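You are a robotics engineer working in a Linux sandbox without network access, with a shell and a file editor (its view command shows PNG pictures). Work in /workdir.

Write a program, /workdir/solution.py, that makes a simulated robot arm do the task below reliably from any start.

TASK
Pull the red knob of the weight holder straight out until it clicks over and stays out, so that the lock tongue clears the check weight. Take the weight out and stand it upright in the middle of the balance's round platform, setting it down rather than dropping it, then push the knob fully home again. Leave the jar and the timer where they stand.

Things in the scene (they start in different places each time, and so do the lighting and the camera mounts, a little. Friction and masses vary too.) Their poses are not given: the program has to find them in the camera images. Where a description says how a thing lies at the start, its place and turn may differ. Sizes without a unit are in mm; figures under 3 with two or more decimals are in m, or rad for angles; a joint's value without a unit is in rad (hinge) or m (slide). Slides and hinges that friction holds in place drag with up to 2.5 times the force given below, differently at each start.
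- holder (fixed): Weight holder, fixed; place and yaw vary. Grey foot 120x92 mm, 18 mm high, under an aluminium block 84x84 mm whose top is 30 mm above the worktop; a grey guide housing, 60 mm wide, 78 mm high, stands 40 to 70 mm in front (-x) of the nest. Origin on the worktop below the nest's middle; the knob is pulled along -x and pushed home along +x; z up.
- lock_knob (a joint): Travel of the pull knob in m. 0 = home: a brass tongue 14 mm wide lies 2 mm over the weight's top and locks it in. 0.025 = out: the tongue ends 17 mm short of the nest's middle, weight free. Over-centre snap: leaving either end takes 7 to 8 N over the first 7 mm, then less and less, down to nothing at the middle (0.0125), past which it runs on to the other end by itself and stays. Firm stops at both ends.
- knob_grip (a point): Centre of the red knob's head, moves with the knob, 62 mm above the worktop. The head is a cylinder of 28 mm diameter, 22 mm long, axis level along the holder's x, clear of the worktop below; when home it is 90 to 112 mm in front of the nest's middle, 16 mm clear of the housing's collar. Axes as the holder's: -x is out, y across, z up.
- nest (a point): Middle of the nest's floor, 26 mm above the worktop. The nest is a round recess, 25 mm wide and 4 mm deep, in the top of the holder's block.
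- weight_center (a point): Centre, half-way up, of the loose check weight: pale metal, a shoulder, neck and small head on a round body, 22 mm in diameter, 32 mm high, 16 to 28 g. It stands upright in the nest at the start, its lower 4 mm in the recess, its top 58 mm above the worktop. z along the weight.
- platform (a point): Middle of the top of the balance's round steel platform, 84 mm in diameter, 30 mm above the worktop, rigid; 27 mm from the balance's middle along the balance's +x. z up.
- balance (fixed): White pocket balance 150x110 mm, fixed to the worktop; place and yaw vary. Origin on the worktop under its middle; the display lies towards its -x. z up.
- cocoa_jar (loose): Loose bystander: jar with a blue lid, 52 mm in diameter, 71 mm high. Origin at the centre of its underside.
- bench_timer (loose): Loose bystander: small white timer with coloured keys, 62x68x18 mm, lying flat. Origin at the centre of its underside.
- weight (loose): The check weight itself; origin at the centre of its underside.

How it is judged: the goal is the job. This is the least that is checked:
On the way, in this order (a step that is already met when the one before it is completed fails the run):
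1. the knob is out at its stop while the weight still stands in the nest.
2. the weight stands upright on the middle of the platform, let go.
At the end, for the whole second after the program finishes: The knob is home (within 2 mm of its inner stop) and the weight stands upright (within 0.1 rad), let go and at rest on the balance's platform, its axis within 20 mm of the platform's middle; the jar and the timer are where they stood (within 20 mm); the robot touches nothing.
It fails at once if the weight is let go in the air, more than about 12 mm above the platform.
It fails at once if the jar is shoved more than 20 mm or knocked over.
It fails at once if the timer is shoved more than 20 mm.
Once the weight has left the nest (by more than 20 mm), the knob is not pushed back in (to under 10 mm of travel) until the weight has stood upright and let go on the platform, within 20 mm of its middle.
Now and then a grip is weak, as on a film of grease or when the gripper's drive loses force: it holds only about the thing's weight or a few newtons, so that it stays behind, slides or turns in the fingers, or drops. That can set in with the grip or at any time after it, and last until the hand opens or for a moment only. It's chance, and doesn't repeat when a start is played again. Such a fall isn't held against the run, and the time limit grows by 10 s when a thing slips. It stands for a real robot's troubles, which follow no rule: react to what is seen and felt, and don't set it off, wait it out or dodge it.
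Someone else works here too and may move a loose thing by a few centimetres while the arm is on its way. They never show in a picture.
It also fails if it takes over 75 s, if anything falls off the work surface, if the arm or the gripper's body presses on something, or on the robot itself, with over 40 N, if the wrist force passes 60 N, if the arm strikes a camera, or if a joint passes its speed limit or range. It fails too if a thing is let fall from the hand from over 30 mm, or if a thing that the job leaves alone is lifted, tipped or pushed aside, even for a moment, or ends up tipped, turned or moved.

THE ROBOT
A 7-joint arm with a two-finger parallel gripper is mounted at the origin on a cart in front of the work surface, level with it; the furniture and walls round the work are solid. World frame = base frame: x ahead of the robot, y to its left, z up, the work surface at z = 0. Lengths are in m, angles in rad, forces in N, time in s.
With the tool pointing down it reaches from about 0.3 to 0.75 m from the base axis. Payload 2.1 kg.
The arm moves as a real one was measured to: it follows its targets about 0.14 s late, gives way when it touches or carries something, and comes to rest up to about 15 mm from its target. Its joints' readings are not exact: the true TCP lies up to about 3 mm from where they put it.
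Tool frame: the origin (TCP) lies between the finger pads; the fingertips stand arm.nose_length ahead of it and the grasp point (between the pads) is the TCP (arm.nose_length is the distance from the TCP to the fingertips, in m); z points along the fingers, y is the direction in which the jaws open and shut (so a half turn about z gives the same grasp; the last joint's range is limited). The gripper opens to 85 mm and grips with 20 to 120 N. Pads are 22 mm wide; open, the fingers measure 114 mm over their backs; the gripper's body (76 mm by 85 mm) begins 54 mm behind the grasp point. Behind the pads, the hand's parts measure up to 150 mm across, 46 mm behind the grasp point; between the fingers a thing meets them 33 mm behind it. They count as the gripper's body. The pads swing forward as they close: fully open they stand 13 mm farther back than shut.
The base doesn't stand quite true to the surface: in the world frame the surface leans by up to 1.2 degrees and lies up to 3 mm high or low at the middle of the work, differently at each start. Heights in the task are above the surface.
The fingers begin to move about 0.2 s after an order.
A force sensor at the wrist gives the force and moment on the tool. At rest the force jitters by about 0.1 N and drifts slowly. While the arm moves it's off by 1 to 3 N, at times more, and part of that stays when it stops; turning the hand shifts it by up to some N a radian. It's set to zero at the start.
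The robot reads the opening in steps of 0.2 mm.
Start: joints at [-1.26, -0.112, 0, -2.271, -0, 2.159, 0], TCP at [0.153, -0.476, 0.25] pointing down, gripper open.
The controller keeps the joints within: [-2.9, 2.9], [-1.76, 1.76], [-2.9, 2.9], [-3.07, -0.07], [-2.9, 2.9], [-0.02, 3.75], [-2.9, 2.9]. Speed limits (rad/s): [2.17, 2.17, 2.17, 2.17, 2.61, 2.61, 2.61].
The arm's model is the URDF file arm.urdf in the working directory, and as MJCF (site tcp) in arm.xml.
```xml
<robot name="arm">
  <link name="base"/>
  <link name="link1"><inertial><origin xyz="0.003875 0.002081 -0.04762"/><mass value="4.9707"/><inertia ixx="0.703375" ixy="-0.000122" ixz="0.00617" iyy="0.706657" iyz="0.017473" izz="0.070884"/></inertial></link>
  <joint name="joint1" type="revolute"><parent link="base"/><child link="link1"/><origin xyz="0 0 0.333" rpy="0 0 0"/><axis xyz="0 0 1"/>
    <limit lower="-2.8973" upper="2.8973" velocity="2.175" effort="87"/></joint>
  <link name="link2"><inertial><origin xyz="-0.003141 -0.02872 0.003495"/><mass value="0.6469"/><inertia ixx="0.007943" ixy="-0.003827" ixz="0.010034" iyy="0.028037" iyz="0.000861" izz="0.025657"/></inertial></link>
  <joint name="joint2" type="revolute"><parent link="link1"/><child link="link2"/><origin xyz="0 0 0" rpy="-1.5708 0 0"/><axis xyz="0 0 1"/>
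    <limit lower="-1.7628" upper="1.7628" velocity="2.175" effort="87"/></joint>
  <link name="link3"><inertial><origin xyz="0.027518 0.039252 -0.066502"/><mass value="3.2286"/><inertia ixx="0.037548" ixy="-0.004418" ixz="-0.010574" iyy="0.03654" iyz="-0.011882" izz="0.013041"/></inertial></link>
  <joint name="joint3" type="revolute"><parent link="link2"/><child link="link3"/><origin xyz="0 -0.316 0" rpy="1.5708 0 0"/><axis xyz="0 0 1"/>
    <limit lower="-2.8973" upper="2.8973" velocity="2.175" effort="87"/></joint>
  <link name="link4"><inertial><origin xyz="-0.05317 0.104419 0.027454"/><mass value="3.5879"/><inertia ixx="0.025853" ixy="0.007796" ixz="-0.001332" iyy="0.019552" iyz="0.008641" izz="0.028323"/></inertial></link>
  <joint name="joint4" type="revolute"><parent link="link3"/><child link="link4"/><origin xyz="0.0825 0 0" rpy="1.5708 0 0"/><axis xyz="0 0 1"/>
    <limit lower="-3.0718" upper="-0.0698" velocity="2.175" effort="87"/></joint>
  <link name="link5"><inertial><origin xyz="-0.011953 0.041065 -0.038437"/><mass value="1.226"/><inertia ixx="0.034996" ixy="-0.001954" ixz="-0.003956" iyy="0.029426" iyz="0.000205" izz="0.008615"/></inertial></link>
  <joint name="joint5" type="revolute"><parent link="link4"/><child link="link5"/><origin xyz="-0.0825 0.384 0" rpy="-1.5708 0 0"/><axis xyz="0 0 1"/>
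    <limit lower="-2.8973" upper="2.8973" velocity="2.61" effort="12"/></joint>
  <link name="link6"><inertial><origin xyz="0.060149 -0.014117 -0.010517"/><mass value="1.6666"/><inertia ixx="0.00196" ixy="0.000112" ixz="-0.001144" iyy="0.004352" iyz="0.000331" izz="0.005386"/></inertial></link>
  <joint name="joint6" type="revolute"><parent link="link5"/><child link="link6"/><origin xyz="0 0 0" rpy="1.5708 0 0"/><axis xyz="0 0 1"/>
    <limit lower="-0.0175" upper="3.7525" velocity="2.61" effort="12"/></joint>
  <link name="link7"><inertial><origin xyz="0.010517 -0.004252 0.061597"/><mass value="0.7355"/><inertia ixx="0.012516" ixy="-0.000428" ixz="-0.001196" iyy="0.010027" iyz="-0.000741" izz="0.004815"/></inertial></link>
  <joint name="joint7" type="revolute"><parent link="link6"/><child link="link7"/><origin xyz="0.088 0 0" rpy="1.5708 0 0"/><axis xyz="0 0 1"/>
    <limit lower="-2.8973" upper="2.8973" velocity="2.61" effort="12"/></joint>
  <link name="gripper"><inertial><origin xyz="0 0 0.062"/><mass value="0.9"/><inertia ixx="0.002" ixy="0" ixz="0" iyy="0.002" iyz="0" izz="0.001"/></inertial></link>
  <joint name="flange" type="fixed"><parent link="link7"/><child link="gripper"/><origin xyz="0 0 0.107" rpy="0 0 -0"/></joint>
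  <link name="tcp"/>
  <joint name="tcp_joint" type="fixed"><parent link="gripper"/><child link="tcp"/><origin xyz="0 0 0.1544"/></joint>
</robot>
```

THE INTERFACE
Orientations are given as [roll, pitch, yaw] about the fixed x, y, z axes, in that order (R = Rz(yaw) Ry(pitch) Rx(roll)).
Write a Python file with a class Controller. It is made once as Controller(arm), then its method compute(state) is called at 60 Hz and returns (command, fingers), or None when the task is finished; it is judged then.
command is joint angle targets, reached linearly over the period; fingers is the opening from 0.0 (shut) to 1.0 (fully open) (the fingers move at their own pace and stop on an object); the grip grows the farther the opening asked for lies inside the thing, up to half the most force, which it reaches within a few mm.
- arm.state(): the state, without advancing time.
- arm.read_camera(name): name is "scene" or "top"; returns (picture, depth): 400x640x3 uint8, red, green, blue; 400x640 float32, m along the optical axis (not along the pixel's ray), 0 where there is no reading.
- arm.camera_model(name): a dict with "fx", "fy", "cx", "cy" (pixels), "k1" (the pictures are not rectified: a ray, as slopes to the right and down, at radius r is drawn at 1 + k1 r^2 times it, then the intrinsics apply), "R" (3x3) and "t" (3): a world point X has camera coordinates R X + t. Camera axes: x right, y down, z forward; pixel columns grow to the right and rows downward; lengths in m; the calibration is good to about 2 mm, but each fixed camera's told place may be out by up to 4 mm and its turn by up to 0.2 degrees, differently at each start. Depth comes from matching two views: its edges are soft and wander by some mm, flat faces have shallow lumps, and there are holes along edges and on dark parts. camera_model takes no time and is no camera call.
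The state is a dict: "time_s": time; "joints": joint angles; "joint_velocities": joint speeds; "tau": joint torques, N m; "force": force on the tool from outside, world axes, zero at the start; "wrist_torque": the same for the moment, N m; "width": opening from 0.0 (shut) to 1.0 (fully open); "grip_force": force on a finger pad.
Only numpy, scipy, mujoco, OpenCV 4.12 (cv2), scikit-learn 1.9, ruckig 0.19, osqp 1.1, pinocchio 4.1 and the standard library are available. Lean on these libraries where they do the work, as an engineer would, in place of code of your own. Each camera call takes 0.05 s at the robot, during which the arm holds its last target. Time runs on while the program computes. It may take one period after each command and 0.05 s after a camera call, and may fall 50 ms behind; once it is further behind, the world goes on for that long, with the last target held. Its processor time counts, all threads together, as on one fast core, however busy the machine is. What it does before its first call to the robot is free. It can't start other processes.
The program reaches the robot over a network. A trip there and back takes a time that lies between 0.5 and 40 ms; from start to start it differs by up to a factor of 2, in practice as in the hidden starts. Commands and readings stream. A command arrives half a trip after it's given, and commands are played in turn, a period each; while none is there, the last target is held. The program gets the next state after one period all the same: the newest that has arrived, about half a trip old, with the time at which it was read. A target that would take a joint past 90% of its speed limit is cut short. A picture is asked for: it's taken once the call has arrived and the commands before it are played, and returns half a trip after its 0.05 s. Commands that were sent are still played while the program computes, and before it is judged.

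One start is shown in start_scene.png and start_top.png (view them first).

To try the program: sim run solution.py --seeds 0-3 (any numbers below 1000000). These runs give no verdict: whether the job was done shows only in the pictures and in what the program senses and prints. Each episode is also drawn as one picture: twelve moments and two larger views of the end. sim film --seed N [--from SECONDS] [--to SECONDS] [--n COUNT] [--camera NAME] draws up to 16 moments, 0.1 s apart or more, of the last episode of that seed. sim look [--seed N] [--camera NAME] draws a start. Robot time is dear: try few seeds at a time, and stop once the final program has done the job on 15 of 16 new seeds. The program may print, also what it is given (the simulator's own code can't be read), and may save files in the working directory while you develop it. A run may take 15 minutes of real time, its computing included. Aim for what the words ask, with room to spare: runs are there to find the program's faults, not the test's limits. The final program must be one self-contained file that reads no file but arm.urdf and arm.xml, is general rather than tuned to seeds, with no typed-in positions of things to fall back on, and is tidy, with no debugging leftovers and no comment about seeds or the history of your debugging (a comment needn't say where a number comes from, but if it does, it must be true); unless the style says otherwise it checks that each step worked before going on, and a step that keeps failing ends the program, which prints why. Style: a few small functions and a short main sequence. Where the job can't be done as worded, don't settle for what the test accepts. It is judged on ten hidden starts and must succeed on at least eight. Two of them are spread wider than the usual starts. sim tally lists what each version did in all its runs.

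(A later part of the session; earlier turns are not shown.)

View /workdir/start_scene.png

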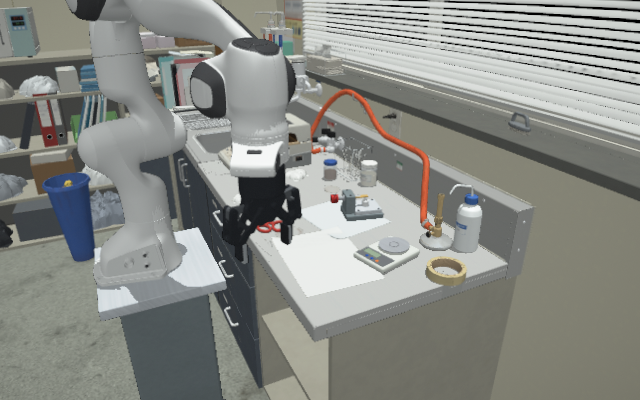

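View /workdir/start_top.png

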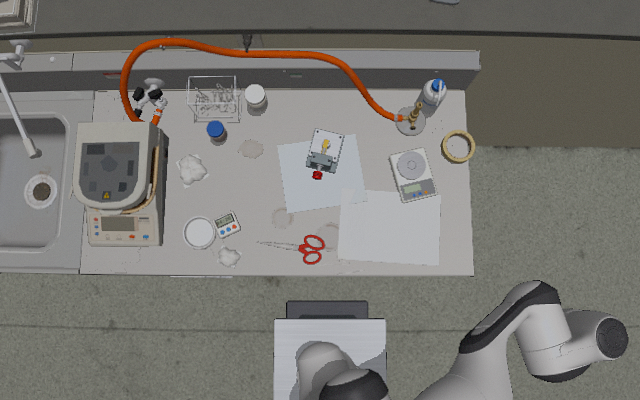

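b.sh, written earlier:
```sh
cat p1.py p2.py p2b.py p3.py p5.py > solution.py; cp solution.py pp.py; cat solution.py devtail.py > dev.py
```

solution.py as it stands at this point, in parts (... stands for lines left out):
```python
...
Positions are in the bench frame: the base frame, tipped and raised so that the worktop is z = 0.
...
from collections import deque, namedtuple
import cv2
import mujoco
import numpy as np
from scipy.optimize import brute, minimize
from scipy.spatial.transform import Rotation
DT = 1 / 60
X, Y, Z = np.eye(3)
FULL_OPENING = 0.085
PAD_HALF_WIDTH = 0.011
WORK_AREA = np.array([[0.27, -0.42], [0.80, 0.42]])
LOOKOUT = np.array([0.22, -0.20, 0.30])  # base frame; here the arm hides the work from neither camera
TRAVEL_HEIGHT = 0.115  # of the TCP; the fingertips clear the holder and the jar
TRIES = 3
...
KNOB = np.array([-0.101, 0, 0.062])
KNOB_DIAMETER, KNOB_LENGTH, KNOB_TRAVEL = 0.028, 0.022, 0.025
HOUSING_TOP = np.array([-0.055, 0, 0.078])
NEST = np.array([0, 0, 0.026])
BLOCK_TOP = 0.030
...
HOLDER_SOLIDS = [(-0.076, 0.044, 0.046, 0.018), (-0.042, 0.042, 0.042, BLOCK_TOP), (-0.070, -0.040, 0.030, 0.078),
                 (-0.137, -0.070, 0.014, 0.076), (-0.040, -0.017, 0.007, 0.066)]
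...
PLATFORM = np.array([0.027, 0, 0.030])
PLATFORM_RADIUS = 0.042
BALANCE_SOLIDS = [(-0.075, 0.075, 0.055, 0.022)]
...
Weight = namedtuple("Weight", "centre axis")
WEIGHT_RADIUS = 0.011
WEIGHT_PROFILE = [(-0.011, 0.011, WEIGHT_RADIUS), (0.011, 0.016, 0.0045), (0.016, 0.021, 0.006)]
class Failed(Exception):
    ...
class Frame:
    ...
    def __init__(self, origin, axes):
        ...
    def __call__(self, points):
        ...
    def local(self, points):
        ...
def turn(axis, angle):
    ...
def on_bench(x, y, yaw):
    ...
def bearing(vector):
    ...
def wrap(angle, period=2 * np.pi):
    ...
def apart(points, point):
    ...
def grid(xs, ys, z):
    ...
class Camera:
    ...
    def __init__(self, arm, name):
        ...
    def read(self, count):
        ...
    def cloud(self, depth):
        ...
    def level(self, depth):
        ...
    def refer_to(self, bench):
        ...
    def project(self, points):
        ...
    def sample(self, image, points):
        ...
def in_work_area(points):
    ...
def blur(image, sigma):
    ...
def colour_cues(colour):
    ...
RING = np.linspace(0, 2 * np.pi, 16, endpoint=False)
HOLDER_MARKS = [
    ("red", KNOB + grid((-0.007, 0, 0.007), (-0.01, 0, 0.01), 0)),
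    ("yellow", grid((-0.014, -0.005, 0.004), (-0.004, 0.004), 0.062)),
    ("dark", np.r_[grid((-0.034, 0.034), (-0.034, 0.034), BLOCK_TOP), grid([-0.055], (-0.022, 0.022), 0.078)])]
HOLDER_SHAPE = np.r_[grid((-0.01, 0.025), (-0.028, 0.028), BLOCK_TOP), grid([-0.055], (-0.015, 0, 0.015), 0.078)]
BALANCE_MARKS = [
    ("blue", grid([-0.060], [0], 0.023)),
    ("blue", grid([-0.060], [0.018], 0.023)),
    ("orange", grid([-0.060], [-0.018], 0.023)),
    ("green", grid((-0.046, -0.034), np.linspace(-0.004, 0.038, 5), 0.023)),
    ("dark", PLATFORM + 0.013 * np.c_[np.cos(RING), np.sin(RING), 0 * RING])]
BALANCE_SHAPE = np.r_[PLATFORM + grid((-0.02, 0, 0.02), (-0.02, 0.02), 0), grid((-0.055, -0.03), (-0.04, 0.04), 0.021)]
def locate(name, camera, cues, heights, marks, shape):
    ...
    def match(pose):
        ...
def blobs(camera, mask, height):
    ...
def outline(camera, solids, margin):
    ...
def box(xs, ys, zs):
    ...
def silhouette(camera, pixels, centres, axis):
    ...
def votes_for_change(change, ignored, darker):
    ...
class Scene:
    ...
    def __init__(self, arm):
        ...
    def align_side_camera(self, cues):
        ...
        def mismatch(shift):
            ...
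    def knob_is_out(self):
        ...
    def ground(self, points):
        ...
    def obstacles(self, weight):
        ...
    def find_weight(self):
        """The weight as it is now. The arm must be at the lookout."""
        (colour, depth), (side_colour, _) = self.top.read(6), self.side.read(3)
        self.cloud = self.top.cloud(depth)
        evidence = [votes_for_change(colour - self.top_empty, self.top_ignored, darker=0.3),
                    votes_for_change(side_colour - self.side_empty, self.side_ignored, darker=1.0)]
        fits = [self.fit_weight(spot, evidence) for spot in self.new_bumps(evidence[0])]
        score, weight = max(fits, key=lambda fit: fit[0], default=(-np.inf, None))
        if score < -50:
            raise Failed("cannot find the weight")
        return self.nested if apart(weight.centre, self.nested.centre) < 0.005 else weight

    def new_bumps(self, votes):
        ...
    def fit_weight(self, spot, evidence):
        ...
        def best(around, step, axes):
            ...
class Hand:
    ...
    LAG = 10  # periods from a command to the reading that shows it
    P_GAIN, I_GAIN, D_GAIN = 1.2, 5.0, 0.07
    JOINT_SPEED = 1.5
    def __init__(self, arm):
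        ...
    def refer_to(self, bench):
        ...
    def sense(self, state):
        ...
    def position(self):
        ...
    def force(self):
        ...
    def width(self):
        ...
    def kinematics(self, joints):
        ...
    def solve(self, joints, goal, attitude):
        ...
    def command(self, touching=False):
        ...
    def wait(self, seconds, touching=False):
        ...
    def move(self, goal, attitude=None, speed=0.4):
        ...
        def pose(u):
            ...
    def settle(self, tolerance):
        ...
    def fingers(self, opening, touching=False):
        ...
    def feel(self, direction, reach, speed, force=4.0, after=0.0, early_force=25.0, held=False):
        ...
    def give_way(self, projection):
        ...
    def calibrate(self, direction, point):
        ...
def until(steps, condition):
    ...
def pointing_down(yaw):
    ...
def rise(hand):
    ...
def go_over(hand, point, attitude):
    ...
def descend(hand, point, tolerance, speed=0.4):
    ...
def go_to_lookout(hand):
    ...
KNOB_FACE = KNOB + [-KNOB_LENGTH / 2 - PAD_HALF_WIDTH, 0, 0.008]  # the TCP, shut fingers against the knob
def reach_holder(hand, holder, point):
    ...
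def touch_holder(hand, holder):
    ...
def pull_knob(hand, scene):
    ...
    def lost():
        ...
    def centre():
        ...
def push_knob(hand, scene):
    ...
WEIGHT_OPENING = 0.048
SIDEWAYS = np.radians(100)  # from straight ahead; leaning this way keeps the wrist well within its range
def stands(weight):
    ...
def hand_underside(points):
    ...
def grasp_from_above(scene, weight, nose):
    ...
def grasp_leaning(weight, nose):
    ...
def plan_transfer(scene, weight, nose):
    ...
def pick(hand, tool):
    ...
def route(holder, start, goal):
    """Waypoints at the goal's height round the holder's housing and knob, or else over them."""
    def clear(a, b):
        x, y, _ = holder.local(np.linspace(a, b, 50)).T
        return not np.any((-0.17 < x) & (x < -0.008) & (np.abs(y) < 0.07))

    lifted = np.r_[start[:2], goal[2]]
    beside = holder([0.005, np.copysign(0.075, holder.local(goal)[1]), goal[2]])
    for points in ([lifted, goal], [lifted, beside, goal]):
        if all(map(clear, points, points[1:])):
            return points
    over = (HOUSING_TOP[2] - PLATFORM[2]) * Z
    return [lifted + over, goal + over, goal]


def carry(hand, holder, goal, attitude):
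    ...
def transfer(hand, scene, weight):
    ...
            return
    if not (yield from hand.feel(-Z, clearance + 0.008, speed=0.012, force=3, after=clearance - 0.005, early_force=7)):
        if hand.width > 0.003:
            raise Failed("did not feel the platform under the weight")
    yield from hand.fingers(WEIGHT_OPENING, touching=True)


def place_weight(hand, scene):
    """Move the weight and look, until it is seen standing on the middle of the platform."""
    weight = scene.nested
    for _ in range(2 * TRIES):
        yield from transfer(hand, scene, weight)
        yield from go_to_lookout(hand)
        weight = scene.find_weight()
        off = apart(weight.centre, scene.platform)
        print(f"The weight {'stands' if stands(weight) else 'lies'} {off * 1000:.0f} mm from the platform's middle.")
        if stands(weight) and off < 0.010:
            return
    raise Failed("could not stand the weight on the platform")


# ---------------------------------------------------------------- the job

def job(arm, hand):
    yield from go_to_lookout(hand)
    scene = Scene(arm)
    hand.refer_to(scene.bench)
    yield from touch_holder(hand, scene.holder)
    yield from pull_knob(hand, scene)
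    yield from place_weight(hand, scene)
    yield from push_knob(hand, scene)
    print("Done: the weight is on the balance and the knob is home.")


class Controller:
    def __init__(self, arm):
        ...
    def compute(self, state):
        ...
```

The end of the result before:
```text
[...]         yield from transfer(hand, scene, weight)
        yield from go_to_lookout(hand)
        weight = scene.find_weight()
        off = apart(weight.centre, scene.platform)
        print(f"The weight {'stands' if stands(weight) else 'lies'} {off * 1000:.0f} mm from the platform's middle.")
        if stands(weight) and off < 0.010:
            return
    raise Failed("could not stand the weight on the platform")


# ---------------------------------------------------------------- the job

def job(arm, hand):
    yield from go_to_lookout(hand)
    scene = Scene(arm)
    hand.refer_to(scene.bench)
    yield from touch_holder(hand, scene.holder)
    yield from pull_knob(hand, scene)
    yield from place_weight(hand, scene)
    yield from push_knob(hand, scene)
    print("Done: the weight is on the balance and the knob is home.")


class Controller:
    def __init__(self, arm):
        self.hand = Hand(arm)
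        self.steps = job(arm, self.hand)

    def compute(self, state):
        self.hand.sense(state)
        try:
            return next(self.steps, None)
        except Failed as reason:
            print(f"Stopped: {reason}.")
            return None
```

```bash
cd /workdir; python3 - <<'E'
def sub(f,*pairs):
    s=open(f).read()
    for a,b in pairs:
        assert a in s,a
        s=s.replace(a,b)
    open(f,'w').write(s)
s=open('p5.py').read();a=s.index("def place_weight");b=s.index("# ---------------------------------------------------------------- the job")
s=s[:a]+'''def look_for_weight(hand, scene):
    yield from go_to_lookout(hand)
    weight = scene.find_weight()
    off = apart(weight.centre, scene.platform)
    print(f"The weight {'stands' if stands(weight) else 'lies'} {off * 1000:.0f} mm from the platform's middle.")
    return weight


def place_weight(hand, scene, weight):
    """Move the weight and look, until it is seen standing on the middle of the platform."""
    tries = 2 * TRIES
    while not (stands(weight) and apart(weight.centre, scene.platform) < 0.010):
        if not tries:
            raise Failed("could not stand the weight on the platform")
        tries -= 1
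        yield from transfer(hand, scene, weight)
        weight = yield from look_for_weight(hand, scene)


'''+s[b:]
open('p5.py','w').write(s)
sub('p5.py',("(x < -0.008)","(x < -0.002)"),("holder([0.005, np.c","holder([0.012, np.c"),
('''    yield from place_weight(hand, scene)
    yield from push_knob(hand, scene)
''','''    yield from place_weight(hand, scene, scene.nested)
    yield from push_knob(hand, scene)
    weight = yield from look_for_weight(hand, scene)
    yield from place_weight(hand, scene, weight)
'''))
sub('p2b.py',('''        fits = [self.fit_weight(spot, evidence) for spot in self.new_bumps(evidence[0])]
''','''        spots = self.new_bumps(evidence[0])
        if not self.knob_is_out():  # the bump over the nest is then the tongue
            spots = [spot for spot in spots if apart(spot, self.nested.centre) > 0.025]
        fits = [self.fit_weight(spot, evidence) for spot in spots]
'''))
E
sh b.sh; sim run solution.py --seeds 100-103
```

```text
seed 100: ran (37.63 s, 0.28 s of it while the program computed)
  peaks (forces smoothed over 0.04 s; joint_speed as a share of its limit): {'wrist_N': 10.9, 'joint_speed': 0.65}
  printed:
    The weight stands 2 mm from the platform's middle.
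    The weight stands 2 mm from the platform's middle.
    Done: the weight is on the balance and the knob is home.
seed 101: ran (37.34 s, 0.3 s of it while the program computed)
  peaks (forces smoothed over 0.04 s; joint_speed as a share of its limit): {'wrist_N': 10.96, 'joint_speed': 0.63}
  printed:
    The weight stands 1 mm from the platform's middle.
    The weight stands 0 mm from the platform's middle.
    Done: the weight is on the balance and the knob is home.
seed 102: ran (38.48 s, 0.33 s of it while the program computed)
  peaks (forces smoothed over 0.04 s; joint_speed as a share of its limit): {'wrist_N': 13.28, 'joint_speed': 0.65}
  printed:
    The weight stands 2 mm from the platform's middle.
    The weight stands 2 mm from the platform's middle.
    Done: the weight is on the balance and the knob is home.
seed 103: ran (37.47 s, 0.35 s of it while the program computed)
  peaks (forces smoothed over 0.04 s; joint_speed as a share of its limit): {'wrist_N': 12.23, 'joint_speed': 0.62}
  printed:
    The weight stands 1 mm from the platform's middle.
    The weight stands 1 mm from the platform's middle.
    Done: the weight is on the balance and the knob is home.
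seed 100 drawn, picture: /workdir/pics/film_33_100.png
seed 101 drawn, picture: /workdir/pics/film_33_101.png
seed 102 drawn, picture: /workdir/pics/film_33_102.png
seed 103 drawn, picture: /workdir/pics/film_33_103.png
4 run
```

```bash
cd /workdir; sim run solution.py --seeds 104-109 | grep -v drawn
```

View /workdir/pics/film_33_102.png

```text
seed 104: ran (38.13 s, 0.32 s of it while the program computed)
  peaks (forces smoothed over 0.04 s; joint_speed as a share of its limit): {'wrist_N': 9.75, 'joint_speed': 0.64}
  printed:
    The weight stands 1 mm from the platform's middle.
    The weight stands 1 mm from the platform's middle.
    Done: the weight is on the balance and the knob is home.
seed 105: ran (39.25 s, 0.33 s of it while the program computed)
  peaks (forces smoothed over 0.04 s; joint_speed as a share of its limit): {'wrist_N': 14.57, 'joint_speed': 0.62}
  printed:
    The grip on the weight is not firm; letting go.
    The weight stands 1 mm from the platform's middle.
    The weight stands 1 mm from the platform's middle.
    Done: the weight is on the balance and the knob is home.
seed 106: ran (38.85 s, 0.38 s of it while the program computed)
  peaks (forces smoothed over 0.04 s; joint_speed as a share of its limit): {'wrist_N': 11.82, 'joint_speed': 0.64}
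  printed:
    The weight stands 3 mm from the platform's middle.
    The weight stands 3 mm from the platform's middle.
    Done: the weight is on the balance and the knob is home.
seed 107: ran (37.88 s, 0.31 s of it while the program computed)
  peaks (forces smoothed over 0.04 s; joint_speed as a share of its limit): {'wrist_N': 12.55, 'joint_speed': 0.6}
  printed:
    The weight stands 2 mm from the platform's middle.
    The weight stands 3 mm from the platform's middle.
    Done: the weight is on the balance and the knob is home.
seed 108: ran (39.16 s, 0.35 s of it while the program computed)
  peaks (forces smoothed over 0.04 s; joint_speed as a share of its limit): {'wrist_N': 11.92, 'joint_speed': 0.65}
  printed:
    The weight stands 2 mm from the platform's middle.
    The weight stands 2 mm from the platform's middle.
    Done: the weight is on the balance and the knob is home.
seed 109: ran (37.22 s, 0.32 s of it while the program computed)
  peaks (forces smoothed over 0.04 s; joint_speed as a share of its limit): {'wrist_N': 12.64, 'joint_speed': 0.62}
  printed:
    The weight stands 2 mm from the platform's middle.
    The weight stands 1 mm from the platform's middle.
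    Done: the weight is on the balance and the knob is home.
6 run
```

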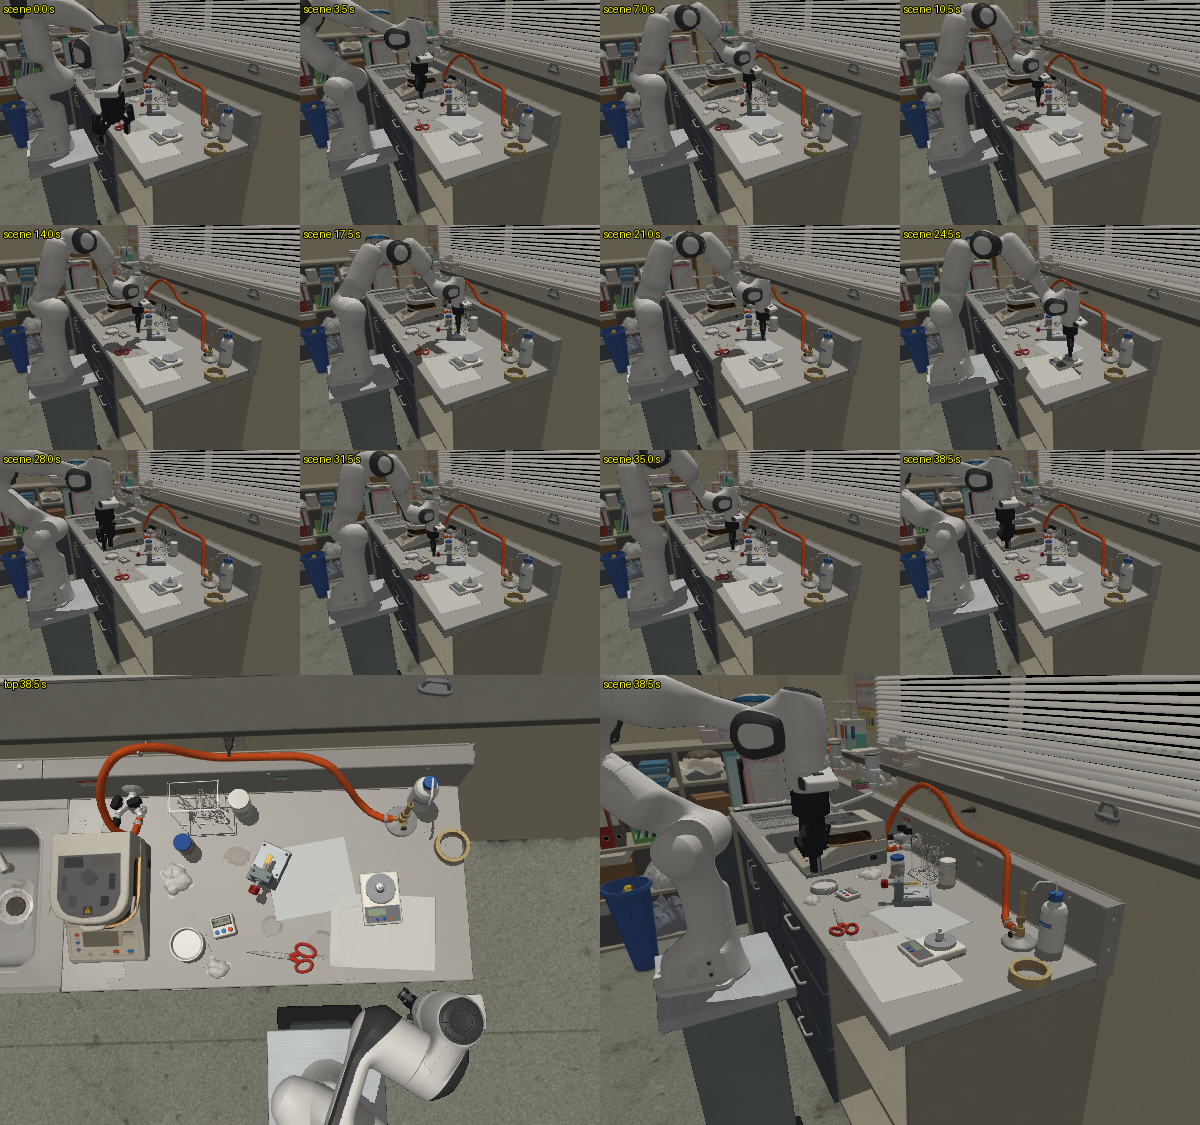

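```bash
cd /workdir; sim run solution.py --seeds 110-115 | grep -v drawn; sim tally | tail -3; python3 - <<'E'
import glob,cv2,numpy as np
o=[]
for s in range(100,116):
    im=cv2.imread(sorted(glob.glob(f'pics/film_*_{s}.png'))[-1])
    a=np.hstack([im[810:960,160:460],cv2.resize(im[860:985,850:1020],(204,150))]);a=cv2.resize(a,None,fx=1.3,fy=1.3,interpolation=cv2.INTER_CUBIC);cv2.putText(a,str(s),(3,15),0,.5,(0,0,255));o.append(a)
o+=[0*a]*2
cv2.imwrite('a.png',np.vstack([np.hstack(o[i:i+3]) for i in range(0,18,3)]))
E
```

View /workdir/a.png

```text
seed 110: ran (35.33 s, 0.33 s of it while the program computed)
  peaks (forces smoothed over 0.04 s; joint_speed as a share of its limit): {'wrist_N': 12.52, 'joint_speed': 0.58}
  printed:
    The weight stands 1 mm from the platform's middle.
    The weight stands 1 mm from the platform's middle.
    Done: the weight is on the balance and the knob is home.
seed 111: ran (26.17 s, 0.25 s of it while the program computed)
  peaks (forces smoothed over 0.04 s; joint_speed as a share of its limit): {'wrist_N': 9.62, 'joint_speed': 0.67}
  printed:
    The grip on the weight is not firm; letting go.
    The grip on the weight is not firm; letting go.
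    Stopped: cannot find the weight.
seed 112: ran (38.45 s, 0.49 s of it while the program computed)
  peaks (forces smoothed over 0.04 s; joint_speed as a share of its limit): {'wrist_N': 14.72, 'joint_speed': 0.63}
  printed:
    The weight stands 1 mm from the platform's middle.
    The weight stands 2 mm from the platform's middle.
    Done: the weight is on the balance and the knob is home.
seed 113: ran (37.48 s, 0.28 s of it while the program computed)
  peaks (forces smoothed over 0.04 s; joint_speed as a share of its limit): {'wrist_N': 10.76, 'joint_speed': 0.62}
  printed:
    The weight stands 1 mm from the platform's middle.
    The weight stands 1 mm from the platform's middle.
    Done: the weight is on the balance and the knob is home.
seed 114: ran (36.94 s, 0.3 s of it while the program computed)
  peaks (forces smoothed over 0.04 s; joint_speed as a share of its limit): {'wrist_N': 11.4, 'joint_speed': 0.61}
  printed:
    The weight stands 5 mm from the platform's middle.
    The weight stands 5 mm from the platform's middle.
    Done: the weight is on the balance and the knob is home.
seed 115: stopped at 75.00 s: out of time (75.0 s, 0.51 s of it while the program computed)
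  peaks (forces smoothed over 0.04 s; joint_speed as a share of its limit): {'wrist_N': 10.76, 'joint_speed': 0.63}
  printed:
    The weight stands 11 mm from the platform's middle.
    The weight stands 10 mm from the platform's middle.
    The weight stands 10 mm from the platform's middle.
    The weight stands 10 mm from the platform's middle.
6 run
version 8, dev.py: 3 runs, on seeds 1,7-8; peak wrist force 14 N, highest fall 13 mm, largest shift of a thing to be left alone 0 mm
version 9, dev.py: 4 runs, on seeds 1,6-7,9; peak wrist force 13 N, highest fall 14 mm, largest shift of a thing to be left alone 0 mm
version 10, solution.py as it stands: 16 runs, on seeds 100-115; peak wrist force 15 N, highest fall 0 mm, largest shift of a thing to be left alone 0 mm
```

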